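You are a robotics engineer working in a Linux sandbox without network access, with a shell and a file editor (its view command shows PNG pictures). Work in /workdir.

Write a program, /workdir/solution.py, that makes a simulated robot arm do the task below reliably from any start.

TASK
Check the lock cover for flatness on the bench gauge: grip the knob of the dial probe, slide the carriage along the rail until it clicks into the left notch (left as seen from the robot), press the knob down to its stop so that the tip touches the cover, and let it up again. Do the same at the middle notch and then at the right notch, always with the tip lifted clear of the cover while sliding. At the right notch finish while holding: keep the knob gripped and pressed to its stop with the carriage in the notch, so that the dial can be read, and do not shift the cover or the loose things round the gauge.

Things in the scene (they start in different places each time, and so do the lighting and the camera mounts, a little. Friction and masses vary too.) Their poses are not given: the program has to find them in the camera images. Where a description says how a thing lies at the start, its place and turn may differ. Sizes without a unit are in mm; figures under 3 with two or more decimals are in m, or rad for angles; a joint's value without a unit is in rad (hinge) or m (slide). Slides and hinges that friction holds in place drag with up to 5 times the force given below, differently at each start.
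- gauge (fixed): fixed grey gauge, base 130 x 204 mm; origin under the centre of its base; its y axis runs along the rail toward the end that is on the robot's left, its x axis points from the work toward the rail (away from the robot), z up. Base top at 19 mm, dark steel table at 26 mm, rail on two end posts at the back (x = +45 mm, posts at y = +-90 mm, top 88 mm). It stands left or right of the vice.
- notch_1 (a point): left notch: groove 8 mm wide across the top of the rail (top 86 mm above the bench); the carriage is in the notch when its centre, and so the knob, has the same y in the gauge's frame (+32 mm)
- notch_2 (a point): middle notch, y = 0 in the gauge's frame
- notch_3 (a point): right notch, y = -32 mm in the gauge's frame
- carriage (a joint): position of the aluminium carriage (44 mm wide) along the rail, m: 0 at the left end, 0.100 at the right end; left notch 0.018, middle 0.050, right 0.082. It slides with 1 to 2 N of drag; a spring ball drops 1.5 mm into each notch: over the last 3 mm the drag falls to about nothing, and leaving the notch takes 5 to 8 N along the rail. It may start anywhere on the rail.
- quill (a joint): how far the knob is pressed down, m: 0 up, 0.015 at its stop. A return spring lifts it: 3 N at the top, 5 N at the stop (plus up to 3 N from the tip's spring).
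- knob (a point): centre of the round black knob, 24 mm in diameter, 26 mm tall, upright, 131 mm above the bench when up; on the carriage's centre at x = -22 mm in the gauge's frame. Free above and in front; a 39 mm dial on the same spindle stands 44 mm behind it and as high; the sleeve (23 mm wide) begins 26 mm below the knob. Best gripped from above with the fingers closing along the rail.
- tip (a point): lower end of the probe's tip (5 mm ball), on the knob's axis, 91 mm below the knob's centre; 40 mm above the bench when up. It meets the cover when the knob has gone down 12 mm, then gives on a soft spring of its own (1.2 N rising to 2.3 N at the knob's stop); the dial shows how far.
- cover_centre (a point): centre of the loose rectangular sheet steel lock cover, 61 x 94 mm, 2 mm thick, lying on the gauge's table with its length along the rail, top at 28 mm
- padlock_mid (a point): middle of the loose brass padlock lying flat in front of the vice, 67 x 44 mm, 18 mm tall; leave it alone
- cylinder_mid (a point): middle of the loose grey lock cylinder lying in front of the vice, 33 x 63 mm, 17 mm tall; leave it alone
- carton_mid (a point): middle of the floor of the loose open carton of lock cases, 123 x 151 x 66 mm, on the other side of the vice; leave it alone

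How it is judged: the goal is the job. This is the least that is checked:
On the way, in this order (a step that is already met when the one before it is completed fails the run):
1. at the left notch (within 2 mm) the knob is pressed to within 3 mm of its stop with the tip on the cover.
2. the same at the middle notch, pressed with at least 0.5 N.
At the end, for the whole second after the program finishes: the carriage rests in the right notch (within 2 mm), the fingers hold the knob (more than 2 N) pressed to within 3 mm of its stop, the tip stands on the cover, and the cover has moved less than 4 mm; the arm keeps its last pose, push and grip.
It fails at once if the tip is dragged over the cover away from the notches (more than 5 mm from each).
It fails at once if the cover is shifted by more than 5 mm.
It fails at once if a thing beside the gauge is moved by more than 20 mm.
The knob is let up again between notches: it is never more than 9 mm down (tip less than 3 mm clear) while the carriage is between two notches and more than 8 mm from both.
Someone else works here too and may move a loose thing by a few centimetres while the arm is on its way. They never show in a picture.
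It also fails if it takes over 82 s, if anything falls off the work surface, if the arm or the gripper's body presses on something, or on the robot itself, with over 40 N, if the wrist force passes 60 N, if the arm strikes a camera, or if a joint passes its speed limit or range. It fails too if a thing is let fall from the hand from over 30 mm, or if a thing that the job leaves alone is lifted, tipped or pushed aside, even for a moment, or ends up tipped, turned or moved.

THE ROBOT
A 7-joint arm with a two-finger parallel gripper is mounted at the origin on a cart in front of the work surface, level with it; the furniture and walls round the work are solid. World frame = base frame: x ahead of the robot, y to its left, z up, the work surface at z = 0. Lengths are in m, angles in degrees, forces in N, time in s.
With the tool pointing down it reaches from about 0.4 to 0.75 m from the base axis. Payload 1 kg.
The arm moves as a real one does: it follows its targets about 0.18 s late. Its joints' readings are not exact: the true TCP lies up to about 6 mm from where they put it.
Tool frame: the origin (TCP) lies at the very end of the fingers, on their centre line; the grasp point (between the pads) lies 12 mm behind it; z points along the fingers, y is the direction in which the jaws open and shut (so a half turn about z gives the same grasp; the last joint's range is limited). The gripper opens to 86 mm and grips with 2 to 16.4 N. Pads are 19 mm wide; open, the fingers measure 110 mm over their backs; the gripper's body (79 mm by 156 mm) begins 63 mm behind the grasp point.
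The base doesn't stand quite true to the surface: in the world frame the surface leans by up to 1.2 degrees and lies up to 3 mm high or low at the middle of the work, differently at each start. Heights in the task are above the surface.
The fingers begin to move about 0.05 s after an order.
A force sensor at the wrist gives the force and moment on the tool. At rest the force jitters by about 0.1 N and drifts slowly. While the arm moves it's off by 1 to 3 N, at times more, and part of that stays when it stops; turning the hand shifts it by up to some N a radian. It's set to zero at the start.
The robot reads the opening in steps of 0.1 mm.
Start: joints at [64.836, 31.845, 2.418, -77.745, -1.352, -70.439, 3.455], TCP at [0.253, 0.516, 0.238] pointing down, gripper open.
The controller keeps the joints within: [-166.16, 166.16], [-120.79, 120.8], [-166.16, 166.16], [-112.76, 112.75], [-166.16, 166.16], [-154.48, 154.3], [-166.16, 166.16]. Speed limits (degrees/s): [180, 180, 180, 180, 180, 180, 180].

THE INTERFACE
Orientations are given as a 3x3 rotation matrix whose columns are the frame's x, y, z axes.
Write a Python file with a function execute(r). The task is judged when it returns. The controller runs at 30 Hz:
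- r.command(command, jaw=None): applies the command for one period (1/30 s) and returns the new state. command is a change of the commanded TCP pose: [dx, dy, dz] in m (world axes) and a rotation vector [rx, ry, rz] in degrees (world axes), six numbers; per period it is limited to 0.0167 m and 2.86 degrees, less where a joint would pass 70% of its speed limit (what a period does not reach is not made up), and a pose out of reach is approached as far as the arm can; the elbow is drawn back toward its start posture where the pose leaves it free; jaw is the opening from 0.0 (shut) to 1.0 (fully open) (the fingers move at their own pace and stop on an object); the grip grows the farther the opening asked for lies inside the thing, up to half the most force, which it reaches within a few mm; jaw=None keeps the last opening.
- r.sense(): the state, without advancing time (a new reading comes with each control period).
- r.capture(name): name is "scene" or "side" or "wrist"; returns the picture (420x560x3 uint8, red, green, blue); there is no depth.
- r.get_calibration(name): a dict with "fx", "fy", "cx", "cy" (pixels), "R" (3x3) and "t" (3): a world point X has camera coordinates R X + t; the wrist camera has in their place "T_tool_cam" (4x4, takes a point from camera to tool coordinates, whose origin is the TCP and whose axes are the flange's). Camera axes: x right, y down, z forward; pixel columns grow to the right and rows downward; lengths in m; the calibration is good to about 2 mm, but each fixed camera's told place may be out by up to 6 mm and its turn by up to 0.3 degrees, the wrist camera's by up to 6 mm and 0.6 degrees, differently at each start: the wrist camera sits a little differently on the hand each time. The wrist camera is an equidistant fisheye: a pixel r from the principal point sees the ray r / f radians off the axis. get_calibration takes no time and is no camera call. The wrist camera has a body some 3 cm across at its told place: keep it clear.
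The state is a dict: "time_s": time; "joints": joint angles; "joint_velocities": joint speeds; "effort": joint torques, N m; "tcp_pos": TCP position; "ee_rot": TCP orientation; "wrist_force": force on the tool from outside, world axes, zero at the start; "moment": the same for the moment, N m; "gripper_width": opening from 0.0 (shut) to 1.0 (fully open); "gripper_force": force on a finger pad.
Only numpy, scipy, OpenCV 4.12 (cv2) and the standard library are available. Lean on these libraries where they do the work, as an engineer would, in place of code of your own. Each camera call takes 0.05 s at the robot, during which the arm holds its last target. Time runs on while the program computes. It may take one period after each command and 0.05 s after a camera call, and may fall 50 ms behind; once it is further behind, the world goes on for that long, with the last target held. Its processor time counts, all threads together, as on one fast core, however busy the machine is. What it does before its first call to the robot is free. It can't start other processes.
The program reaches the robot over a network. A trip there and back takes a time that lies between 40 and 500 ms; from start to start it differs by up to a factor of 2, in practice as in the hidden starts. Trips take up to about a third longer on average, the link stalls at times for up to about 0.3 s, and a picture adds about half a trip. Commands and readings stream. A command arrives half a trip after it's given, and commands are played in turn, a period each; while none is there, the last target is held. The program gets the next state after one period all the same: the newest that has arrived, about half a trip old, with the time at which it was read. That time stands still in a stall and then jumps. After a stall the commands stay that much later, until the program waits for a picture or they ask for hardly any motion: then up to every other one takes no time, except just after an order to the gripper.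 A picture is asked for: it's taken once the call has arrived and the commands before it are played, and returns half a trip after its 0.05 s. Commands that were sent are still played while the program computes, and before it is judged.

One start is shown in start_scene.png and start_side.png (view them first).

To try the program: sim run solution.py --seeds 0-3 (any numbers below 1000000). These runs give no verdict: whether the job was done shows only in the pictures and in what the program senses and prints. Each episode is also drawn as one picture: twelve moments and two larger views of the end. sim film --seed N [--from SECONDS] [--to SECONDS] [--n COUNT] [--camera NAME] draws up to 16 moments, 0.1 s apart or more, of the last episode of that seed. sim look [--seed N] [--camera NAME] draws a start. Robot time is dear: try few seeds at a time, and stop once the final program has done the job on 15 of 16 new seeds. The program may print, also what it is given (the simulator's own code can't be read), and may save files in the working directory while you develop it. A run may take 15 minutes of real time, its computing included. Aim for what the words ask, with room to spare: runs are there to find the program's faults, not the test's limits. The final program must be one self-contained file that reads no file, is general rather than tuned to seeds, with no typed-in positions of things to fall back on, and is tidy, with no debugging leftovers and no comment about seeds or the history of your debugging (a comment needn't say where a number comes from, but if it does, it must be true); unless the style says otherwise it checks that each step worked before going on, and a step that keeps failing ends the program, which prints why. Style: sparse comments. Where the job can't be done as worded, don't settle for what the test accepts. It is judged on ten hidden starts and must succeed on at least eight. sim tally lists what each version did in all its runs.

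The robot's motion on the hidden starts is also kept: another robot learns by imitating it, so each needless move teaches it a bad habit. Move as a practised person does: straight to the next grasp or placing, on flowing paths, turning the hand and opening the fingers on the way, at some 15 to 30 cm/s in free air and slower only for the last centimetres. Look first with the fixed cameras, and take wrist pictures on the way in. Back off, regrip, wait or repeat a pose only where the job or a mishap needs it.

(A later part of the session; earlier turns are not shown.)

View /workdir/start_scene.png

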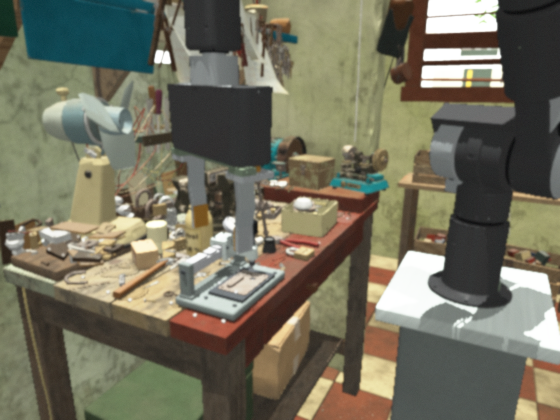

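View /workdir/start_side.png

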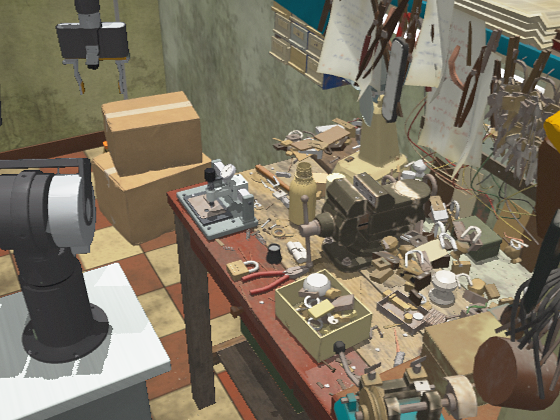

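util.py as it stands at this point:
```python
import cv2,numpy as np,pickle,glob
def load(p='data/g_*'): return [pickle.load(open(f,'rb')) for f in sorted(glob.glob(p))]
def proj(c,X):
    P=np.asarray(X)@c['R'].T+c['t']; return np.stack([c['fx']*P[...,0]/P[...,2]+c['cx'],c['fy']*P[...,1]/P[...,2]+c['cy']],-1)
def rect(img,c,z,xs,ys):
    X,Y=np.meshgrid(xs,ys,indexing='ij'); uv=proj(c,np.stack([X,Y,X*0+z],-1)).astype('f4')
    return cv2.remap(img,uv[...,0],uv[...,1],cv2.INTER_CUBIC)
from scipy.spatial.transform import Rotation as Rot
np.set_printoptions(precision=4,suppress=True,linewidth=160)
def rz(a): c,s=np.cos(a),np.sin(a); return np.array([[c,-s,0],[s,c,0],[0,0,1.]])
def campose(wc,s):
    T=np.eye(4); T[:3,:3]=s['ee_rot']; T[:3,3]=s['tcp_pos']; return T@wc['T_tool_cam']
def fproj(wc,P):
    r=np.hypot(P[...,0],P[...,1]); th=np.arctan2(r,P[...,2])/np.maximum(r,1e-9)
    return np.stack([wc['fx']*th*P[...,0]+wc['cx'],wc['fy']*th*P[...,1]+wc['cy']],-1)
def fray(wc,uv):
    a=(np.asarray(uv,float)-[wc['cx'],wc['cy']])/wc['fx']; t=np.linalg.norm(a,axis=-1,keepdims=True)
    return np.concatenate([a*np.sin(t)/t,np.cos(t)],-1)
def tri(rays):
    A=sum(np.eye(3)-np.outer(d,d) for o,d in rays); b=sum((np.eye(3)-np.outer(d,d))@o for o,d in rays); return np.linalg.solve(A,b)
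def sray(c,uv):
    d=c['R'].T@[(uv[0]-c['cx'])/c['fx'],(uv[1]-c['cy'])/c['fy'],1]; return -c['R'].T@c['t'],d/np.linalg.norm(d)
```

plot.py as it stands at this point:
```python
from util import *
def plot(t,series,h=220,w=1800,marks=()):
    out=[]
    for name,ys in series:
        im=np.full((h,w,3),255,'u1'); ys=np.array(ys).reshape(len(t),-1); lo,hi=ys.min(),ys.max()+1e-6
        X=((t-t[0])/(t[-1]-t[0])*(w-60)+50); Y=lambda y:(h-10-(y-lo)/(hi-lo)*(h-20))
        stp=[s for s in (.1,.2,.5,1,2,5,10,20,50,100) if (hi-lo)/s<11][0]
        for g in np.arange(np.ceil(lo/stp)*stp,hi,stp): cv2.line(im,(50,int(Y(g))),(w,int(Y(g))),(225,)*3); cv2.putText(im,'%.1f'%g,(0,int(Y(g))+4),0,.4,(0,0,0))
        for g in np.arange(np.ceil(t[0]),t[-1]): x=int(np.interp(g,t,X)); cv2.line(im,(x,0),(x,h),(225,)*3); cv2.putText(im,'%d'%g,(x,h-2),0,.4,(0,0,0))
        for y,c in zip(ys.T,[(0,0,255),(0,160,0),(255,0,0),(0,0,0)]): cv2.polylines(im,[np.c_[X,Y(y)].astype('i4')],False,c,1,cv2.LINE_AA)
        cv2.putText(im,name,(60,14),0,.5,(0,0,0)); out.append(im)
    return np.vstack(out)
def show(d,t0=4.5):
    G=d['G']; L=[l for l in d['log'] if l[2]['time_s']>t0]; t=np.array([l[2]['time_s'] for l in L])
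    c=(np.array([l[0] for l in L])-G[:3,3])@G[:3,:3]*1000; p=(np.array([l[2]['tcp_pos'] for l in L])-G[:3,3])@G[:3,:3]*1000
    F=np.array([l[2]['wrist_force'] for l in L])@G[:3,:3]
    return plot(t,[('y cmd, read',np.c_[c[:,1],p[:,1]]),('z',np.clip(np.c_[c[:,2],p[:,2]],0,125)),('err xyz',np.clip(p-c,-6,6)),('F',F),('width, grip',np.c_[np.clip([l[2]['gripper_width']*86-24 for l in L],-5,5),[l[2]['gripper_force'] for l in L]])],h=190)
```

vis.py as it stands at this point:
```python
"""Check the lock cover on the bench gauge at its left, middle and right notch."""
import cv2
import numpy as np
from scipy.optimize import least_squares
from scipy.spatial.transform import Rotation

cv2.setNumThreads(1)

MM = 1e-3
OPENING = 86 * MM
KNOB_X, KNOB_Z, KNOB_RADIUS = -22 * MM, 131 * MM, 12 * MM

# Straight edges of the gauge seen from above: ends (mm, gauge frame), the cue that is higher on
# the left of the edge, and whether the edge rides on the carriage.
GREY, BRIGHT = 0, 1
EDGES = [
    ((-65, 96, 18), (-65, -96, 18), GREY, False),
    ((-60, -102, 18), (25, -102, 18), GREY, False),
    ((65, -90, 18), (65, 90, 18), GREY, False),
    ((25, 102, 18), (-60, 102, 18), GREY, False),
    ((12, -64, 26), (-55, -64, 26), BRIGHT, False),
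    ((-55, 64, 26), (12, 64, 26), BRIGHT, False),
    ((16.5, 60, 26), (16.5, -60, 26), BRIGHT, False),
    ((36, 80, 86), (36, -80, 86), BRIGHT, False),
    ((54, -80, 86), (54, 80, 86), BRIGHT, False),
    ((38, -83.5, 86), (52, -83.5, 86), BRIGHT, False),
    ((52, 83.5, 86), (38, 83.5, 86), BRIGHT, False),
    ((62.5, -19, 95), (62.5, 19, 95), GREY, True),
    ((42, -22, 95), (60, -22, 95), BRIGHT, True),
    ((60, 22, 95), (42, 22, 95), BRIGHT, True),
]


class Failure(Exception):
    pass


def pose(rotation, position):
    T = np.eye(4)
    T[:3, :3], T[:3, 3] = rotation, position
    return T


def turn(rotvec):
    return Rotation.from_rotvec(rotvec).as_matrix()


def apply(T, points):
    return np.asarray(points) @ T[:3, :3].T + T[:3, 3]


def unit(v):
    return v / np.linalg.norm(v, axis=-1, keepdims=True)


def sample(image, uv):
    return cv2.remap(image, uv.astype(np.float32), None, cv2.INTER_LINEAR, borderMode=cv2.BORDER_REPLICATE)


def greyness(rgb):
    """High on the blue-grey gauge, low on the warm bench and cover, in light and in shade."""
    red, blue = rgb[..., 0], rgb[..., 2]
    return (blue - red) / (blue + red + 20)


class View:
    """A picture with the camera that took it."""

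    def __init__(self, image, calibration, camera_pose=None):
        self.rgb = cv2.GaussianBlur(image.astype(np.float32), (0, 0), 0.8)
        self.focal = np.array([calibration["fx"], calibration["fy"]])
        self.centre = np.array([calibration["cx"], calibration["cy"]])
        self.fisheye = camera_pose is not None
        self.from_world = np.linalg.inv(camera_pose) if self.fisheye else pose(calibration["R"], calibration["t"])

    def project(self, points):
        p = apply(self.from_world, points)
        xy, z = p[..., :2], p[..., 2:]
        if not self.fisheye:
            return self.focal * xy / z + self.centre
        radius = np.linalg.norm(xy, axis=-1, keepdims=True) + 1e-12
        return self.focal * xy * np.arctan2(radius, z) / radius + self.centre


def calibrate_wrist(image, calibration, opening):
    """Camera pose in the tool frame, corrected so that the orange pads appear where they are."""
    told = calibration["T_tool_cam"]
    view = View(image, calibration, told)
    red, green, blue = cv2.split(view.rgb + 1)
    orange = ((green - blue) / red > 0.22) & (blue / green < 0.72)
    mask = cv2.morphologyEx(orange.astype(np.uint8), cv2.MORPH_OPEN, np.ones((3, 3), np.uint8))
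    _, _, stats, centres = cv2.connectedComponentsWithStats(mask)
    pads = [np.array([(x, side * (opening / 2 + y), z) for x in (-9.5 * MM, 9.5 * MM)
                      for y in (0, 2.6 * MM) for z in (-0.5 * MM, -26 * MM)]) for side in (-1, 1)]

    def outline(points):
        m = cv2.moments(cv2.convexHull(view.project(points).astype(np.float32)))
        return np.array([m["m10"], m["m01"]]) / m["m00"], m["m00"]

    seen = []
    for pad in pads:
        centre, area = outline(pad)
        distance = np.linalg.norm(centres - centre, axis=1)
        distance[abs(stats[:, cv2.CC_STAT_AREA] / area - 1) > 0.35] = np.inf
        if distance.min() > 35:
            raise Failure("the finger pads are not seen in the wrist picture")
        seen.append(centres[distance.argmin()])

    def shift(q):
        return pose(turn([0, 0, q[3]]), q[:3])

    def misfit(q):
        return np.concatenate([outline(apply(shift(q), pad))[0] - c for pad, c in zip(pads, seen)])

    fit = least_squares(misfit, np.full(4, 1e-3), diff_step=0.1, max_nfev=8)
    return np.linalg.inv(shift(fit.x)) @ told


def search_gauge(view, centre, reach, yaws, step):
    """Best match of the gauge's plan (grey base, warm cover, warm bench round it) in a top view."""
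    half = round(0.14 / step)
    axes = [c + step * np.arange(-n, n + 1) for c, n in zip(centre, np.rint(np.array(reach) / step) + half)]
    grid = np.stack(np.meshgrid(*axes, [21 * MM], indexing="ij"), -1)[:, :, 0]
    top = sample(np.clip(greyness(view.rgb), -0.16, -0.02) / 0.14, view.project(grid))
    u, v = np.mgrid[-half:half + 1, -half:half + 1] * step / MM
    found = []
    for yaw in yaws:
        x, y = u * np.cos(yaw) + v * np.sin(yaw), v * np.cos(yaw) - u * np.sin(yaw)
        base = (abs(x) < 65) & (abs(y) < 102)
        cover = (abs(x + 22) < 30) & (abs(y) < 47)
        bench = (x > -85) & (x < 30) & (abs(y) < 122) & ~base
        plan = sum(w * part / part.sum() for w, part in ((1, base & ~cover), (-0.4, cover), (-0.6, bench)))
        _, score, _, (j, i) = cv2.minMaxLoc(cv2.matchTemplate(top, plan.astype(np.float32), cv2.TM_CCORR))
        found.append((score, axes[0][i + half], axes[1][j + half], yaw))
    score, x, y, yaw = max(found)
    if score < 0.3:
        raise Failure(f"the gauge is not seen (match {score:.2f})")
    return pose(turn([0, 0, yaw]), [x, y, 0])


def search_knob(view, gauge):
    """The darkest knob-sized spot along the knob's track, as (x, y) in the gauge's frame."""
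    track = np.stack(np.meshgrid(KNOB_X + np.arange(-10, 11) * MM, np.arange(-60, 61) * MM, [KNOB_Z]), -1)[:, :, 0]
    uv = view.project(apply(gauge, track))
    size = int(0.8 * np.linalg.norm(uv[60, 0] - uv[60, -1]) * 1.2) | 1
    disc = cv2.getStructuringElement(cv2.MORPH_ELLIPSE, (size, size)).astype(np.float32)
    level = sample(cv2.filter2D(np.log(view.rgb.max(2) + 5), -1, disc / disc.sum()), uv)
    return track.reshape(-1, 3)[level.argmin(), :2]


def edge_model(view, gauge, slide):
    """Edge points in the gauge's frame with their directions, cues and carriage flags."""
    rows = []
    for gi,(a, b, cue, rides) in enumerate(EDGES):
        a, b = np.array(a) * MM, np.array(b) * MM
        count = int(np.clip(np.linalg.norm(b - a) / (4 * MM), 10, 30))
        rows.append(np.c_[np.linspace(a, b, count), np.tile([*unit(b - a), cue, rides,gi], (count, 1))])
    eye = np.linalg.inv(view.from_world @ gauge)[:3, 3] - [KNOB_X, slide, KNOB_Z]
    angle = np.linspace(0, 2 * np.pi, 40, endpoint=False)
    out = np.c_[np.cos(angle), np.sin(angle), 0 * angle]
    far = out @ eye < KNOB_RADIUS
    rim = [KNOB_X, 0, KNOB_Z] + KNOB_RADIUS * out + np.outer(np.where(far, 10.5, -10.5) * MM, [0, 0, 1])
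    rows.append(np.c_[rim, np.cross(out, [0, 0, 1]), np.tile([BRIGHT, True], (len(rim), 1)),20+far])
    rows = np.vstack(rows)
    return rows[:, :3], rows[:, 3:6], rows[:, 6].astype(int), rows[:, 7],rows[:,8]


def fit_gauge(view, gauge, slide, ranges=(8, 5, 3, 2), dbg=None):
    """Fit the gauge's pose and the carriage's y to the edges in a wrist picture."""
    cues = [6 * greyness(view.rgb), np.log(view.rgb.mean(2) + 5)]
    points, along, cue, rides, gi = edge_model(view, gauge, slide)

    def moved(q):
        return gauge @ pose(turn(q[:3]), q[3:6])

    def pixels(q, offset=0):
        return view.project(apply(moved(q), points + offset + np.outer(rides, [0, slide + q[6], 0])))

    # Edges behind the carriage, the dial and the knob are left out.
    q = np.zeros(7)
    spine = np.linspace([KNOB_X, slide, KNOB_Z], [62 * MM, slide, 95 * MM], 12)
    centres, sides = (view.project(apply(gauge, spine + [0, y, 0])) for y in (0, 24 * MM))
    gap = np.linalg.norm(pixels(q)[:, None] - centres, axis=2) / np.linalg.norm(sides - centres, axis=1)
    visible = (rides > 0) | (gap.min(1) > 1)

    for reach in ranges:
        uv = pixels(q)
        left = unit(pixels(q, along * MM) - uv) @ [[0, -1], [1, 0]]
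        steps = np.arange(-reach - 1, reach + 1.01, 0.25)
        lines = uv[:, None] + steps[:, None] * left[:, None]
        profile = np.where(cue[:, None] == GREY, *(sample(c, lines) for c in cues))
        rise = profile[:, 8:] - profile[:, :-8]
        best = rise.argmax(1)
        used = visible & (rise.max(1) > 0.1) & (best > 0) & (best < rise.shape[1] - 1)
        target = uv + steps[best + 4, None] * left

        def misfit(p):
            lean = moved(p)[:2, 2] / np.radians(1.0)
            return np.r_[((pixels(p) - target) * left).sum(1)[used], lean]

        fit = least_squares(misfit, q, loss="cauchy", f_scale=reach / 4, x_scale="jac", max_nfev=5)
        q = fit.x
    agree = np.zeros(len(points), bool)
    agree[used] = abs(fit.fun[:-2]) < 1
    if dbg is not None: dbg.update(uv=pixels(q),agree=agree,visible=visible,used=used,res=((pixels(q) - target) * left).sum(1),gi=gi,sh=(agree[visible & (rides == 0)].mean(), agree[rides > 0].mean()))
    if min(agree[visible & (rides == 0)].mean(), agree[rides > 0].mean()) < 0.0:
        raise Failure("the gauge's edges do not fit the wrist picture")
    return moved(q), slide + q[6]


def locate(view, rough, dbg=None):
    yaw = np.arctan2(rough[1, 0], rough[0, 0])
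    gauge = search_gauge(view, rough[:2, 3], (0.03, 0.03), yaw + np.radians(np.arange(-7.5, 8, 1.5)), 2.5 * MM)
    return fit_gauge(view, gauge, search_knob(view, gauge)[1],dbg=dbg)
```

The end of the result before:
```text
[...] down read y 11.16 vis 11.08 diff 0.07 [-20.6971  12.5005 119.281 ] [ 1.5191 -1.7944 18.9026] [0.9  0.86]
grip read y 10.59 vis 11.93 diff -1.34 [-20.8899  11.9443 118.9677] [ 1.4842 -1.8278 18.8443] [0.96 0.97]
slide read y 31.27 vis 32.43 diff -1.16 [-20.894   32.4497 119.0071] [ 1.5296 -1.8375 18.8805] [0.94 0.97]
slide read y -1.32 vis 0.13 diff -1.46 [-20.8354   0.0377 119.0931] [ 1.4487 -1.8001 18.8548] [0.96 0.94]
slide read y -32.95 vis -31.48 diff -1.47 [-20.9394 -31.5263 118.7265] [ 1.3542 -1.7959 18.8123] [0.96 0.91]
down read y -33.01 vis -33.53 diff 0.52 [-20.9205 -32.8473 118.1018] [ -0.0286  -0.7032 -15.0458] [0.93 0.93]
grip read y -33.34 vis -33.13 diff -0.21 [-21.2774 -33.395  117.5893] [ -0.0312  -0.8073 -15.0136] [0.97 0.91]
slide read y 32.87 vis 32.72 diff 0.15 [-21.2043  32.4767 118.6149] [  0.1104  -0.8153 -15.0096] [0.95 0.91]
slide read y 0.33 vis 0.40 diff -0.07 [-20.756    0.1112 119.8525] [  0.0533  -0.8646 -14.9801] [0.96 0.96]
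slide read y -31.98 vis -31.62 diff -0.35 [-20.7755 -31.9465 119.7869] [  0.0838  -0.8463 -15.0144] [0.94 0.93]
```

```bash
cd /workdir; cat > solution.py <<'E'
"""Check the lock cover on the bench gauge at the left, middle and right notch."""
import cv2
import numpy as np
from scipy.optimize import least_squares
from scipy.spatial.transform import Rotation

cv2.setNumThreads(1)

MM = 1e-3
PERIOD = 1 / 30
TRIES = 3

OPENING = 86 * MM
APPROACH_JAW = 0.62
POINTING_DOWN = np.diag([1.0, -1.0, -1.0])
LOOK_HEIGHT = 0.2

KNOB_X, KNOB_Z, KNOB_RADIUS = -22 * MM, 131 * MM, 12 * MM
GRIP_Z = KNOB_Z - 12.5 * MM
STROKE = 15 * MM
NOTCHES = {"left": 32 * MM, "middle": 0.0, "right": -32 * MM}
SPRING_FORCE, STOP_FORCE = 5.0, 10.0

# Straight edges of the gauge seen from above: two ends (mm, gauge frame), the cue that is higher
# on the edge's left, and whether the edge rides on the carriage.
GREY, BRIGHT = 0, 1
EDGES = [
    ((-65, 96, 18), (-65, -96, 18), GREY, False),  # base
    ((-60, -102, 18), (25, -102, 18), GREY, False),
    ((65, -90, 18), (65, 90, 18), GREY, False),
    ((25, 102, 18), (-60, 102, 18), GREY, False),
    ((12, -64.3, 26), (-55, -64.3, 26), BRIGHT, False),  # table
    ((-55, 64.3, 26), (12, 64.3, 26), BRIGHT, False),
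    ((17, 60, 26), (17, -60, 26), BRIGHT, False),
    ((36, 80, 86), (36, -80, 86), BRIGHT, False),  # rail
    ((53.6, -80, 86), (53.6, 80, 86), BRIGHT, False),
    ((38, -83.5, 86), (52, -83.5, 86), BRIGHT, False),
    ((52, 83.5, 86), (38, 83.5, 86), BRIGHT, False),
    ((63.7, -19, 93), (63.7, 19, 93), GREY, True),  # carriage
    ((42, -22, 93), (60, -22, 93), BRIGHT, True),
    ((60, 22, 93), (42, 22, 93), BRIGHT, True),
]


class Failure(Exception):
    pass


def attempt(action, recover=lambda: None):
    for left in reversed(range(TRIES)):
        try:
            return action()
        except Failure as failure:
            if not left:
                raise
            print(f"Trying again: {failure}")
            recover()


def pose(rotation, position):
    T = np.eye(4)
    T[:3, :3], T[:3, 3] = rotation, position
    return T


def turn(rotvec):
    return Rotation.from_rotvec(rotvec).as_matrix()


def turn_between(start, end):
    return Rotation.from_matrix(end @ start.T).as_rotvec()


def apply(T, points):
    return np.asarray(points) @ T[:3, :3].T + T[:3, 3]


def unit(v):
    return v / np.linalg.norm(v, axis=-1, keepdims=True)


def ease(u):
    u = np.clip(u, 0, 1)
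    return u * u * (3 - 2 * u)


# ---------------------------------------------------------------- vision

class View:
    """A picture with its camera: a fixed pinhole, or the wrist fisheye at camera_pose."""

    def __init__(self, image, calibration, camera_pose=None):
        self.rgb = cv2.GaussianBlur(image.astype(np.float32), (0, 0), 0.8)
        self.focal = np.array([calibration["fx"], calibration["fy"]])
        self.centre = np.array([calibration["cx"], calibration["cy"]])
        self.fisheye = camera_pose is not None
        self.from_world = np.linalg.inv(camera_pose) if self.fisheye else pose(calibration["R"], calibration["t"])

    def project(self, points):
        p = apply(self.from_world, points)
        xy, z = p[..., :2], p[..., 2:]
        if not self.fisheye:
            return self.focal * xy / z + self.centre
        radius = np.linalg.norm(xy, axis=-1, keepdims=True) + 1e-12
        return self.focal * xy * np.arctan2(radius, z) / radius + self.centre

    def greyness(self):
        """High on the blue-grey gauge and low on the warm bench and cover, in light and in shade."""
        red, blue = self.rgb[..., 0], self.rgb[..., 2]
        return (blue - red) / (blue + red + 20)

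    def brightness(self):
        return np.log(cv2.cvtColor(self.rgb, cv2.COLOR_RGB2GRAY) + 5)


def sample(image, uv):
    return cv2.remap(image, uv.astype(np.float32), None, cv2.INTER_LINEAR, borderMode=cv2.BORDER_REPLICATE)


def calibrate_wrist(image, calibration, opening):
    """The camera's pose in the tool frame, corrected so that the orange pads lie where they are seen."""
    told = calibration["T_tool_cam"]
    view = View(image, calibration, told)
    red, green, blue = cv2.split(view.rgb + 1)
    orange = ((green - blue) / red > 0.22) & (blue / green < 0.72)
    mask = cv2.morphologyEx(orange.astype(np.uint8), cv2.MORPH_OPEN, np.ones((3, 3), np.uint8))
    _, _, stats, centres = cv2.connectedComponentsWithStats(mask)
    pads = [np.array([(x, side * (opening / 2 + y), z) for x in (-9.5 * MM, 9.5 * MM)
                      for y in (0, 2.6 * MM) for z in (-0.5 * MM, -26 * MM)]) for side in (-1, 1)]

    def outline(corners):
        m = cv2.moments(cv2.convexHull(view.project(corners).astype(np.float32)))
        return np.array([m["m10"], m["m01"]]) / m["m00"], m["m00"]

    seen = []
    for pad in pads:
        centre, area = outline(pad)
        distance = np.linalg.norm(centres - centre, axis=1)
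        distance[abs(stats[:, cv2.CC_STAT_AREA] / area - 1) > 0.35] = np.inf
        if distance.min() > 35:
            raise Failure("the finger pads are not seen in the wrist picture")
        seen.append(centres[distance.argmin()])

    def shift(q):
        return pose(turn([0, 0, q[3]]), q[:3])

    def misfit(q):
        return np.concatenate([outline(apply(shift(q), pad))[0] - c for pad, c in zip(pads, seen)])

    fit = least_squares(misfit, np.zeros(4), x_scale=MM * 10, max_nfev=8,
                        jac=lambda q: np.array([misfit(q + d) - misfit(q - d) for d in np.eye(4) * MM]).T / (2 * MM))
    return np.linalg.inv(shift(fit.x)) @ told


def search_gauge(view, centre, reach, yaws, step):
    """Best match of the gauge's plan (grey base, warm cover, warm bench round it) in a top view."""
    half = round(0.14 / step)
    axes = [c + step * np.arange(-n, n + 1) for c, n in zip(centre, np.rint(np.array(reach) / step) + half)]
    grid = np.stack(np.meshgrid(*axes, [21 * MM], indexing="ij"), -1)[:, :, 0]
    top = sample(np.clip(view.greyness(), -0.16, -0.02) / 0.14, view.project(grid))
    u, v = np.mgrid[-half:half + 1, -half:half + 1] * step / MM
    found = []
    for yaw in yaws:
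        x, y = u * np.cos(yaw) + v * np.sin(yaw), v * np.cos(yaw) - u * np.sin(yaw)
        base = (abs(x) < 65) & (abs(y) < 102)
        cover = (abs(x + 22) < 30) & (abs(y) < 47)
        bench = (x > -85) & (x < 30) & (abs(y) < 122) & ~base
        plan = sum(w * part / part.sum() for w, part in ((1, base & ~cover), (-0.4, cover), (-0.6, bench)))
        _, score, _, (j, i) = cv2.minMaxLoc(cv2.matchTemplate(top, plan.astype(np.float32), cv2.TM_CCORR))
        found.append((score, axes[0][i + half], axes[1][j + half], yaw))
    score, x, y, yaw = max(found)
    if score < 0.3:
        raise Failure(f"the gauge is not seen (match {score:.2f})")
    return pose(turn([0, 0, yaw]), [x, y, 0])


def search_knob(view, gauge):
    """The darkest knob-sized spot along the knob's track, in the gauge's frame."""
    track = np.stack(np.meshgrid(KNOB_X + np.arange(-12, 13) * MM, np.arange(-60, 61) * MM, [KNOB_Z]), -1)[:, :, 0]
    distance = np.linalg.norm(apply(view.from_world @ gauge, [KNOB_X, 0, KNOB_Z]))
    size = int(1.8 * KNOB_RADIUS * view.focal[0] / distance) | 1
    disc = cv2.getStructuringElement(cv2.MORPH_ELLIPSE, (size, size)).astype(np.float32)
    level = sample(cv2.filter2D(view.brightness(), -1, disc / disc.sum()), view.project(apply(gauge, track)))
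    return track.reshape(-1, 3)[level.argmin()]


def edge_model(view, gauge, slide):
    """Points on the edges and on the knob's outline, with their directions, cues and carriage flags."""
    rows = []
    for a, b, cue, rides in EDGES:
        a, b = np.array(a) * MM, np.array(b) * MM
        count = int(np.clip(np.linalg.norm(b - a) / (4 * MM), 10, 30))
        rows.append(np.c_[np.linspace(a, b, count), np.tile([*unit(b - a), cue, rides], (count, 1))])
    eye = np.linalg.inv(view.from_world @ gauge)[:3, 3] - [KNOB_X, slide, KNOB_Z]
    angle = np.linspace(0, 2 * np.pi, 40, endpoint=False)
    out = np.c_[np.cos(angle), np.sin(angle), 0 * angle]
    rim_height = np.where(out @ eye < KNOB_RADIUS, 10.5, -10.5) * MM
    rim = [KNOB_X, 0, KNOB_Z] + KNOB_RADIUS * out + np.outer(rim_height, [0, 0, 1])
    rows.append(np.c_[rim, np.cross(out, [0, 0, 1]), np.tile([BRIGHT, True], (len(rim), 1))])
    rows = np.vstack(rows)
    return rows[:, :3], rows[:, 3:6], rows[:, 6], rows[:, 7] > 0


def fit_gauge(view, gauge, slide):
    """Refine the gauge's pose and the carriage's y on the edges in a wrist picture."""
    cues = 6 * view.greyness(), view.brightness()
    points, along, cue, rides = edge_model(view, gauge, slide)

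    def moved(q):
        return gauge @ pose(turn(q[:3]), q[3:6])

    def pixels(q, offset=0):
        return view.project(apply(moved(q), points + offset + np.outer(rides, [0, slide + q[6], 0])))

    # Fixed edges behind the carriage, the dial and the knob are left out.
    q = np.zeros(7)
    spine = np.linspace([KNOB_X, slide, KNOB_Z], [62 * MM, slide, 93 * MM], 12)
    centres, sides = (view.project(apply(gauge, spine + [0, y, 0])) for y in (0, 24 * MM))
    gap = np.linalg.norm(pixels(q)[:, None] - centres, axis=2) / np.linalg.norm(sides - centres, axis=1)
    visible = rides | (gap.min(1) > 1)

    for reach in (10, 6, 3, 2):
        uv = pixels(q)
        left = unit(pixels(q, along * MM) - uv) @ [[0, -1], [1, 0]]
        steps = np.arange(-reach - 1, reach + 1.01, 0.25)
        lines = uv[:, None] + steps[:, None] * left[:, None]
        profile = np.where(cue[:, None] == GREY, *(sample(c, lines) for c in cues))
        rise = profile[:, 8:] - profile[:, :-8]
        best = rise.argmax(1)
        used = visible & (rise.max(1) > 0.1) & (best > 0) & (best < rise.shape[1] - 1)
        found = uv + steps[best + 4, None] * left

        def offsets(p):
            return ((pixels(p) - found) * left).sum(1)

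        def misfit(p):
            return np.r_[offsets(p)[used], np.degrees(moved(p)[:2, 2])]

        q = least_squares(misfit, q, loss="cauchy", f_scale=reach / 4, x_scale="jac", max_nfev=5).x
    agree = used & (abs(offsets(q)) < 1)
    share = min(agree[visible & ~rides].mean(), agree[rides].mean())
    if share < 0.6:
        raise Failure(f"the gauge's edges do not fit the wrist picture ({share:.0%} agree)")
    return moved(q), slide + q[6]


def find_from_side(r):
    view = View(r.capture("side"), r.get_calibration("side"))
    gauge = search_gauge(view, (0.55, 0), (0.2, 0.45), np.radians(np.arange(-45, 46, 3)), 4 * MM)
    return gauge, apply(gauge, search_knob(view, gauge))


def find_from_above(view, rough):
    yaws = np.arctan2(rough[1, 0], rough[0, 0]) + np.radians(np.arange(-9, 9.1, 1.5))
    gauge = search_gauge(view, rough[:2, 3], (0.04, 0.04), yaws, 2.5 * MM)
    return fit_gauge(view, gauge, search_knob(view, gauge)[1])


# ---------------------------------------------------------------- motion

class Arm:
    """Keeps the commanded pose and the recent history of commands and readings."""

    def __init__(self, r):
        self.r = r
        self.calibration = r.get_calibration("wrist")
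        self.camera = calibrate_wrist(r.capture("wrist"), self.calibration, r.sense()["gripper_width"] * OPENING)
        self.state = r.sense()
        self.lag = 10  # periods from a command to its reading
        self.forces = []
        self.rebase()

    def rebase(self):
        """Take the pose read at rest as the commanded one."""
        self.position, self.rotation = self.state["tcp_pos"], self.state["ee_rot"]
        self.sent = [self.position]
        self.stale = 0

    def step(self, position, rotation, jaw=None):
        read_at = self.state["time_s"]
        change = np.r_[position - self.position, np.degrees(turn_between(self.rotation, rotation))]
        self.state = self.r.command(change, jaw)
        self.position, self.rotation = position, rotation
        self.stale = self.stale + 1 if self.state["time_s"] == read_at else 0
        self.sent.append(position)
        self.forces.append(self.state["wrist_force"])

    def hold(self, periods, jaw=None):
        for _ in range(periods):
            self.step(self.position, self.rotation, jaw)

    def force(self, periods=3):
        return np.mean(self.forces[-periods:], axis=0)

    def under_way(self):
        """Commanded travel that the reading does not show yet."""
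        return self.position - self.sent[max(0, len(self.sent) - 1 - self.lag - self.stale)]

    def look(self):
        image = self.r.capture("wrist")
        self.state = self.r.sense()
        return View(image, self.calibration, pose(self.state["ee_rot"], self.state["tcp_pos"]) @ self.camera)

    def sweep(self, goal, rotation, jaw, speed=0.29, ramp=0.6):
        """Swing round the base to goal, coming down late, and measure the lag on the way."""
        start, start_rotation = self.position, self.rotation
        u = np.linspace(0, 1, 200)
        bearing = np.interp(u, [0, 1], [np.arctan2(p[1], p[0]) for p in (start, goal)])
        radius = np.interp(u * (2 - u), [0, 1], [np.hypot(*p[:2]) for p in (start, goal)])
        path = np.c_[radius * np.cos(bearing), radius * np.sin(bearing), start[2] + (goal[2] - start[2]) * u ** 4]
        length = np.r_[0, np.linalg.norm(np.diff(path, axis=0), axis=1).cumsum()]
        t = np.arange(PERIOD, length[-1] / speed + ramp, PERIOD)
        progress = (ease(t / ramp) * ease((t[-1] + PERIOD - t) / ramp)).cumsum()
        swing = turn_between(start_rotation, rotation)
        lags = []
        for share in progress / progress[-1]:
            position = np.array([np.interp(share * length[-1], length, axis) for axis in path.T])
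            self.step(position, turn(swing * share) @ start_rotation, jaw)
            if share > 0.5:
                lags.append(np.linalg.norm(np.array(self.sent[::-1]) - self.state["tcp_pos"], axis=1).argmin())
            if np.linalg.norm(self.force()) > 15:
                raise Failure("the hand met something on its way to the gauge")
        self.lag = int(np.clip(np.median(lags), 6, 22))
        self.hold(4)

    def glide(self, goal, rotation, seconds, jaw=None, guard=np.inf):
        """A short move whose sideways part and turn are over well before its vertical part."""
        start, start_rotation, start_force = self.position, self.rotation, self.force(8)
        swing = turn_between(start_rotation, rotation)
        for u in np.linspace(0, 1, round(seconds / PERIOD) + 1)[1:]:
            side, down = ease(u / 0.55), ease(u ** 0.9)
            self.step(start + (goal - start) * [side, side, down], turn(swing * side) @ start_rotation, jaw)
            if np.linalg.norm(self.force() - start_force) > guard:
                raise Failure("the fingers met something on their way down")


class Probe:
    """Works the gripped knob in the gauge's frame: servoes on the reading and yields to side forces."""

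    SPEED = np.array([0, 70, 40]) * MM
    CREEP = 10 * MM
    ACCELERATION = 0.3
    GAIN = 4.0
    YIELD = np.array([0.5, 0.7, 0]) * MM  # m/s per N
    REST_DEPTH = 0.7 * MM  # keeps the fingers from pulling at the quill's upper end

    def __init__(self, arm, gauge, force_zero):
        self.arm, self.axes, self.to_gauge, self.force_zero = arm, gauge[:3, :3], np.linalg.inv(gauge), force_zero
        self.velocity = np.zeros(3)
        self.top = self.position[2]

    @property
    def position(self):
        return apply(self.to_gauge, self.arm.state["tcp_pos"])

    @property
    def depth(self):
        return self.top - self.position[2]

    @property
    def force(self):
        return (self.arm.force() - self.force_zero) @ self.axes

    def step(self, y=None, depth=None):
        """One period toward the goals. Without a goal y yields to its force and the depth is kept."""
        arm, force = self.arm, self.force
        commanded = apply(self.to_gauge, arm.position)
        expected = self.position + arm.under_way() @ self.axes
        wanted = self.YIELD * np.clip(force - np.clip(force, -0.7, 0.7), -8, 8) * (arm.stale < 2)
        for axis, goal in ((1, y), (2, None if depth is None else self.top - depth)):
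            if goal is not None:
                # Stiction in the joints takes commands past the goal; there they only creep.
                error = goal - expected[axis]
                room = max(0, np.sign(error) * (goal - commanded[axis]))
                limit = min(self.SPEED[axis], np.sqrt(self.CREEP ** 2 + self.ACCELERATION * room))
                wanted[axis] = np.clip(self.GAIN * error * (1 + (room > 0)), -limit, limit)
        change = self.ACCELERATION * PERIOD
        self.velocity += np.clip(wanted - self.velocity, -change, change)
        arm.step(arm.position + self.axes @ self.velocity * PERIOD, arm.rotation)
        if arm.state["gripper_force"] < 2 and arm.state["gripper_width"] * OPENING < KNOB_RADIUS:
            raise Failure("the knob has left the fingers")
        if np.linalg.norm(self.force) > 32:
            raise Failure(f"the probe resists with {np.linalg.norm(self.force):.0f} N")

    def slide(self, notch):
        seated = 0
        for _ in range(round(6 / PERIOD)):
            before = self.position[1]
            near = abs(before - notch) < 1.2 * MM
            coasting = abs(self.arm.under_way() @ self.axes[:, 1]) > 5 * MM
            self.step(None if near and not coasting else notch, self.REST_DEPTH)
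            if not self.arm.stale:
                seated = seated + 1 if near and abs(self.position[1] - before) < 0.3 * MM else 0
            if seated >= 2 and not coasting:
                return
        raise Failure("the carriage does not settle in the notch")

    def check_seated(self, notch):
        if abs(self.position[1] - notch) > 1.8 * MM:
            raise Failure("the carriage has left the notch")

    def press(self, notch):
        for _ in range(round(5 / PERIOD)):
            self.step(depth=STROKE + 2 * MM)
            self.check_seated(notch)
            stopped = self.depth > STROKE - 0.5 * MM and self.force[2] > STOP_FORCE
            slipping = self.depth > STROKE + 1.6 * MM and self.force[2] > SPRING_FORCE
            if stopped or slipping:
                self.top = min(self.top, self.position[2] + STROKE)
                return
        raise Failure("the knob does not reach its stop")

    def lift(self):
        for _ in range(round(4 / PERIOD)):
            if self.depth < 3 * MM and self.arm.under_way() @ self.axes[:, 2] > -1 * MM:
                return
            self.step(depth=self.REST_DEPTH)
        raise Failure("the knob does not come up")

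    def keep_pressed(self, notch):
        for _ in range(2 * self.arm.lag):
            self.step()
            self.check_seated(notch)
        if self.depth < STROKE - 1 * MM or self.force[2] < SPRING_FORCE or self.arm.state["gripper_force"] < 4:
            raise Failure("the knob does not stay on its stop")


# ---------------------------------------------------------------- the job

def grip_knob(arm, rough):
    view = arm.look()
    arm.rebase()
    gauge, slide = find_from_above(view, rough)
    arm.glide(apply(gauge, [KNOB_X, slide, GRIP_Z]), gauge[:3, :3] @ POINTING_DOWN, 0.9, guard=10)
    arm.hold(8, jaw=0.0)
    force_zero = arm.force(8)
    # A picture while the fingers close ties the notches to the arm's reading at this very pose.
    gauge, _ = fit_gauge(arm.look(), gauge, slide)
    for _ in range(round(2 / PERIOD)):
        arm.hold(1)
        if arm.state["gripper_force"] > 5 and abs(arm.state["gripper_width"] * OPENING - 2 * KNOB_RADIUS) < 2 * MM:
            return Probe(arm, gauge, force_zero)
    raise Failure("the fingers do not hold the knob")


def back_off(arm):
    if arm.position[2] < LOOK_HEIGHT - 1 * MM:
        arm.hold(8, APPROACH_JAW)
        arm.glide(np.r_[arm.position[:2], LOOK_HEIGHT], arm.rotation, 0.7)
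        arm.hold(8)


def measure(probe, notch, last):
    probe.slide(notch)
    probe.press(notch)
    if last:
        probe.keep_pressed(notch)
    else:
        probe.lift()


def execute(r):
    try:
        rough, knob = attempt(lambda: find_from_side(r))
        arm = attempt(lambda: Arm(r))
        arm.sweep(np.r_[knob[:2], LOOK_HEIGHT], rough[:3, :3] @ POINTING_DOWN, APPROACH_JAW)
        probe = attempt(lambda: grip_knob(arm, rough), lambda: back_off(arm))
        for name, notch in NOTCHES.items():
            attempt(lambda: measure(probe, notch, last=name == "right"), probe.lift)
            print(f"Pressed to the stop at the {name} notch.")
    except Failure as failure:
        print(f"Stopped: {failure}")
E
cat > tail.txt <<'E'


import pickle,time
_execute=execute
class Rec:
    def __init__(s,r): s.r=r; s.pics=[]
    def __getattr__(s,n): return getattr(s.r,n)
    def capture(s,n):
        im=s.r.capture(n); s.pics.append((im,s.r.sense(),n)); return im
LOG=[];TAG=[''];ST={};EV=[]
def _wrap(c,n):
    f=getattr(c,n)
    def g(self,*a,**k):
        ST[c.__name__]=self
        if n!='step': TAG[0]=n
        o=f(self,*a,**k)
        if n=='step': LOG.append((self.position,self.rotation,self.state,TAG[0]))
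        elif c is Probe: EV.append('%s %.1fs y%.1f d%.1f F%s'%(n,self.arm.state['time_s'],self.position[1]*1e3,self.depth*1e3,self.force.round(1)))
        return o
    setattr(c,n,g)
for c,n in [(Arm,'step'),(Arm,'sweep'),(Arm,'glide')]+[(Probe,n) for n in ('slide','press','lift','keep_pressed')]: _wrap(c,n)
def execute(r):
    R=Rec(r); _execute(R); arm=ST.get('Arm'); p=ST.get('Probe')
    d=dict(pics=R.pics,log=LOG,wc=r.get_calibration('wrist'),sc=r.get_calibration('side'),ev=EV)
    if p:
        TAG[0]='after'; arm.hold(36); R.capture('wrist'); d.update(G=np.linalg.inv(p.to_gauge),Tc=arm.camera,F0=p.force_zero)
        print('lag',arm.lag,'zero',p.force_zero.round(1),'gauge',d['G'][:3,3].round(3)); print('\n'.join(EV)); print('after y%.1f d%.1f F%s'%(p.position[1]*1e3,p.depth*1e3,p.force.round(1)))
    pickle.dump(d,open('data/h_%d.pkl'%(time.time()*1000),'wb'))
E
cat > t2.py <<'E'
from util import *
import solution as S,time
for g in load():
    t=time.time(); T=S.calibrate_wrist(g['wrist'],g['wrist_c'],.086); E=T@np.linalg.inv(g['wrist_c']['T_tool_cam'])
    v=S.View(g['side'],g['side_c']); G=S.search_gauge(v,(.55,0),(.2,.45),np.radians(np.arange(-45,46,3)),.004)
    print(E[:3,3]*1000,np.degrees(E[1,0]).round(2),G[:2,3],S.search_knob(v,G),round(time.time()-t,3))
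for d in load('data/e_*'):
    Tc=S.calibrate_wrist(d['pics'][0][0],d['wc'],.086); x,y,yaw,_=d['coarse']; im,s=d['pics'][1]
    G,sl=S.find_from_above(S.View(im,d['wc'],S.pose(s['ee_rot'],s['tcp_pos'])@Tc),S.pose(rz(yaw),[x,y,0])); print(G[:3,3],sl)
E
python3 t2.py && cat solution.py tail.txt > dev.py && sim run dev.py --seeds 0-1
python3 -c "
from plot import *
D=load('data/h_*')[-2:]
cv2.imwrite('m.png',np.vstack([show(d,2) for d in D]))"
```

View /workdir/m.png

```text
[ 4.1847 -1.4801  2.7838] 0.6 [0.442 0.228] [-0.018  0.009  0.131] 0.051
[3.2995 4.3669 2.1303] 0.35 [ 0.442 -0.248] [-0.022 -0.034  0.131] 0.031
[0.6332 0.1357 3.6212] 0.23 [ 0.446 -0.252] [-0.026 -0.048  0.131] 0.03
[ 5.201  -0.6608  0.2302] -0.34 [ 0.446 -0.224] [-0.023 -0.044  0.131] 0.029
[-0.3609  0.2189 -3.2891] 0.48 [ 0.446 -0.228] [-0.019  0.013  0.131] 0.03
[-3.4873 -1.2552 -1.1115] -0.19 [ 0.426 -0.236] [-0.026  0.016  0.131] 0.031
[ 1.1843 -1.5193  5.7031] 0.32 [0.438 0.164] [-0.018  0.043  0.131] 0.03
[1.1427 1.9698 2.5572] 0.39 [ 0.438 -0.256] [-0.022 -0.054  0.131] 0.029
[2.3093 2.2655 2.5233] -0.28 [0.454 0.22 ] [-0.021  0.037  0.131] 0.028
[ 4.3925  4.1233 -1.7675] 0.34 [0.446 0.192] [-0.019 -0.033  0.131] 0.028
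[ 0.8309 -2.1743  2.9532] 0.07 [ 0.45  -0.208] [-0.019 -0.027  0.131] 0.028
[ 5.5734 -1.5343 -1.0587] -0.15 [0.438 0.176] [-0.018 -0.038  0.131] 0.028
[ 0.4627 -0.2368 -0.0072] -0.04666891430860068
[0.4563 0.2391 0.0018] 0.010973288958515815
[ 0.4527 -0.2364 -0.0039] -0.03360676734735586
[ 0.456  -0.2278 -0.0077] -0.036830203680167324
seed 0: ran (17.44 s, 0.05 s of it while the program computed)
  peaks (forces smoothed over 0.04 s; joint_speed as a share of its limit): {'wrist_N': 17.15, 'joint_speed': 0.13}
  printed:
    Trying again: the carriage has left the notch
    Pressed to the stop at the left notch.
    Pressed to the stop at the middle notch.
    Pressed to the stop at the right notch.
    lag 9 zero [ 0.9 -0.7 -0.6] gauge [0.457 0.238 0.003]
    slide 4.9s y32.7 d1.3 F[ 2.  -1.2  1.7]
    lift 6.4s y33.7 d2.6 F[1.8 0.9 2.1]
    slide 6.5s y32.6 d0.5 F[1.8 0.2 1.9]
    press 7.4s y32.2 d15.0 F[-5.3  2.2 10. ]
    lift 8.3s y32.4 d3.0 F[2.4 2.7 2.4]
    slide 9.4s y0.1 d-0.2 F[ 4.4  1.5 -1.8]
    press 10.2s y-0.2 d15.0 F[-0.8  4.1 12.1]
    lift 11.4s y0.1 d2.7 F[4.5 2.1 1.5]
    slide 12.6s y-32.1 d-1.6 F[  3.6   1.2 -14.4]
    press 14.0s y-32.6 d14.6 F[-9.4  6.  13.1]
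    keep_pressed 14.6s y-33.1 d15.7 F[-7.2  3.3 15. ]
    after y-33.1 d15.9 F[-5.9  1.7 15.8]
seed 1: ran (18.14 s, 0.05 s of it while the program computed)
  peaks (forces smoothed over 0.04 s; joint_speed as a share of its limit): {'wrist_N': 18.95, 'joint_speed': 0.17}
  printed:
    Pressed to the stop at the left notch.
    Pressed to the stop at the middle notch.
    Pressed to the stop at the right notch.
    lag 9 zero [-1.2  0.2  0.4] gauge [ 0.453 -0.237 -0.003]
    slide 7.5s y32.6 d0.9 F[-1.1 -0.9  2.5]
    press 8.3s y32.5 d15.0 F[-6.6  1.6 10.8]
    lift 9.2s y32.6 d2.5 F[ 2.5 -1.5  2.1]
    slide 10.6s y0.3 d-0.2 F[ 4.6  2.1 -7.1]
    press 11.7s y0.0 d15.0 F[-3.3  5.  10.5]
    lift 12.7s y0.1 d2.6 F[3.  3.8 2.5]
    slide 13.8s y-32.2 d-0.3 F[ 1.7  3.4 -0.3]
    press 14.8s y-32.3 d14.9 F[-4.1  5.9 10.9]
    keep_pressed 15.4s y-32.4 d15.4 F[-4.1  5.4 15.6]
    after y-32.3 d16.2 F[-3.5  3.5 15.8]
seed 0 drawn, picture: /workdir/pics/film_20_0.png
seed 1 drawn, picture: /workdir/pics/film_20_1.png
2 run
```

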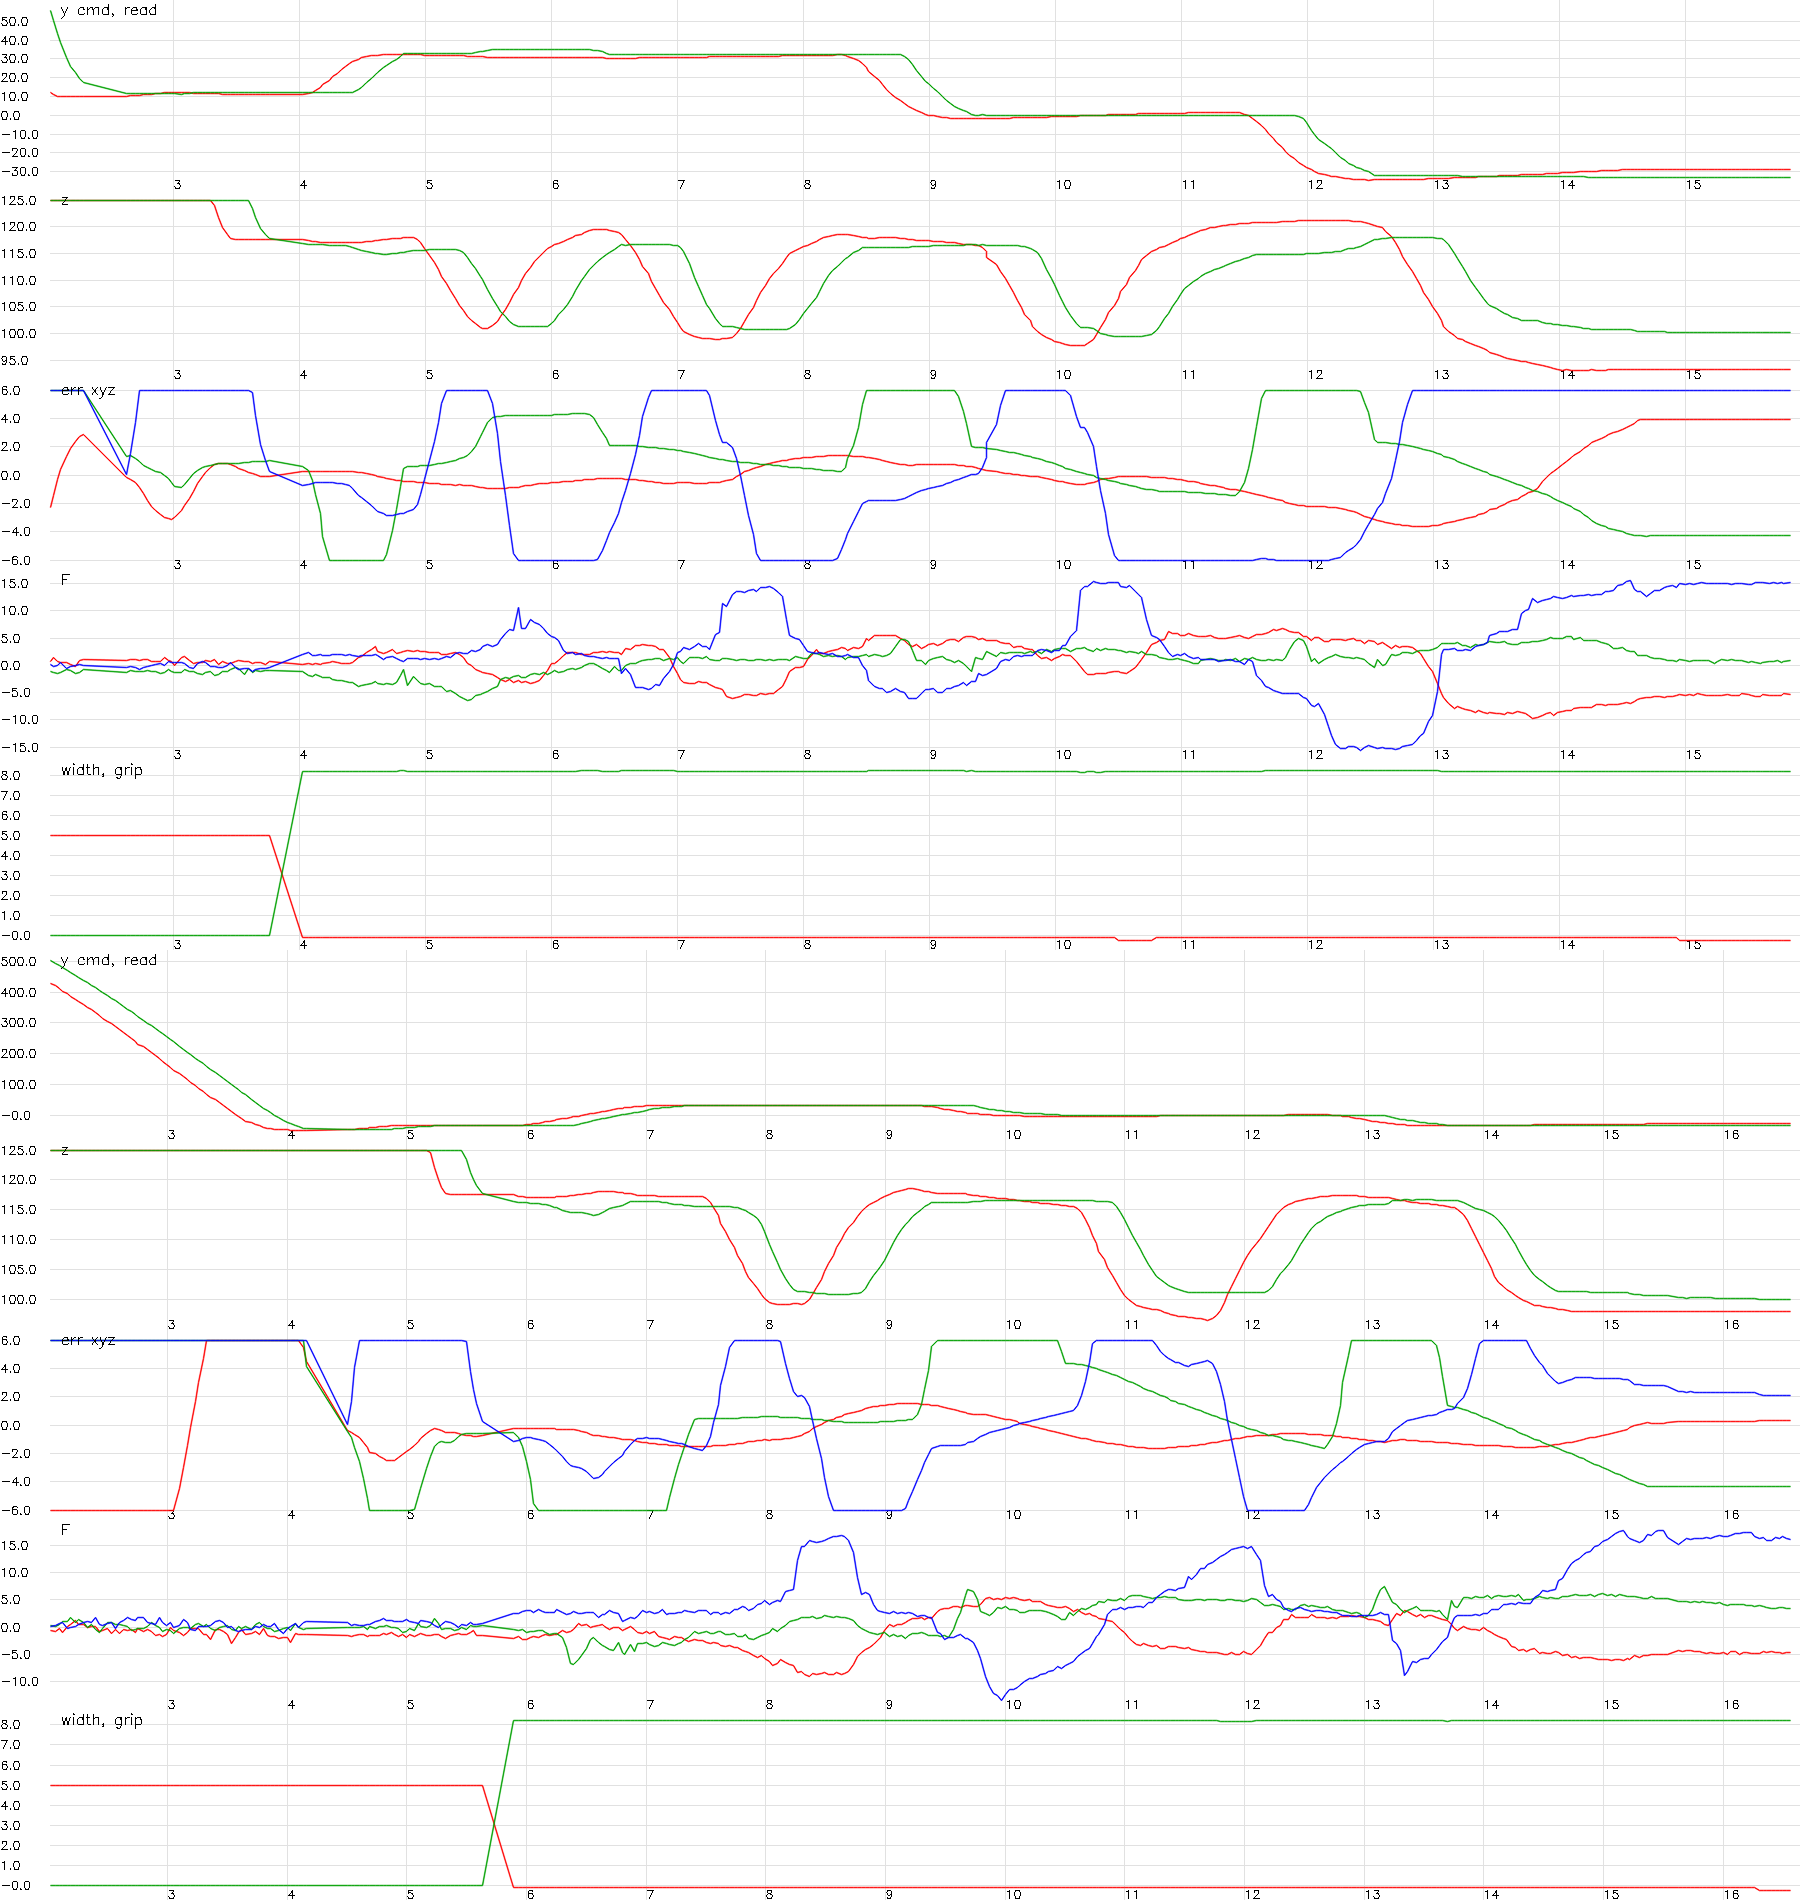

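```bash
cd /workdir; cat > kin.py <<'E'
from plot import *
import itertools
S=[l[2] for d in load('data/[efh]_*') for l in d['log'][::5]]
Q=np.radians([s['joints'] for s in S]);RR=np.array([s['ee_rot'] for s in S]);PP=np.array([s['tcp_pos'] for s in S])
def chain(Q,AX):
    R=np.tile(np.eye(3),(len(Q),1,1));out=[R]
    for i in range(7): R=R@Rot.from_rotvec(Q[:,i:i+1]*AX[i]).as_matrix(); out.append(R)
    return out
best=[]
for sg in itertools.product((1,-1),repeat=6):
    AX=np.array([[0,0,1],[0,1,0]]*3+[[0,0,1.]])*np.r_[1,sg][:,None]
    E=chain(Q,AX)[-1].transpose(0,2,1)@RR; best.append((E.std(0).max(),sg))
print(sorted(best)[:3]); AX=np.array([[0,0,1],[0,1,0]]*3+[[0,0,1.]])*np.r_[1,min(best)[1]][:,None]
C=chain(Q,AX); A=np.concatenate(C,2).reshape(-1,24); o=np.linalg.lstsq(A,PP.ravel(),rcond=1e-7)[0]; print(o.reshape(8,3),abs(A@o-PP.ravel()).max(),(C[-1].transpose(0,2,1)@RR)[0])
pickle.dump((AX,o.reshape(8,3),(C[-1].transpose(0,2,1)@RR)[0]),open('data/kin','wb'))
E
python3 kin.py
```

```text
[(np.float64(2.736856956271873e-16), (1, 1, -1, 1, -1, 1)), (np.float64(0.028230867270784506), (-1, 1, 1, 1, 1, 1)), (np.float64(0.06722460092974582), (1, 1, -1, -1, -1, 1))]
[[-0.     -0.      0.1411]
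 [ 0.      0.0471  0.1411]
 [-0.      0.0471  0.2266]
 [ 0.     -0.0363  0.2266]
 [-0.     -0.0363  0.1759]
 [ 0.     -0.023   0.1759]
 [ 0.     -0.0229  0.1546]
 [-0.     -0.      0.1546]] 1.1102230246251565e-15 [[-1.  0. -0.]
 [-0. -1.  0.]
 [ 0. -0.  1.]]
```

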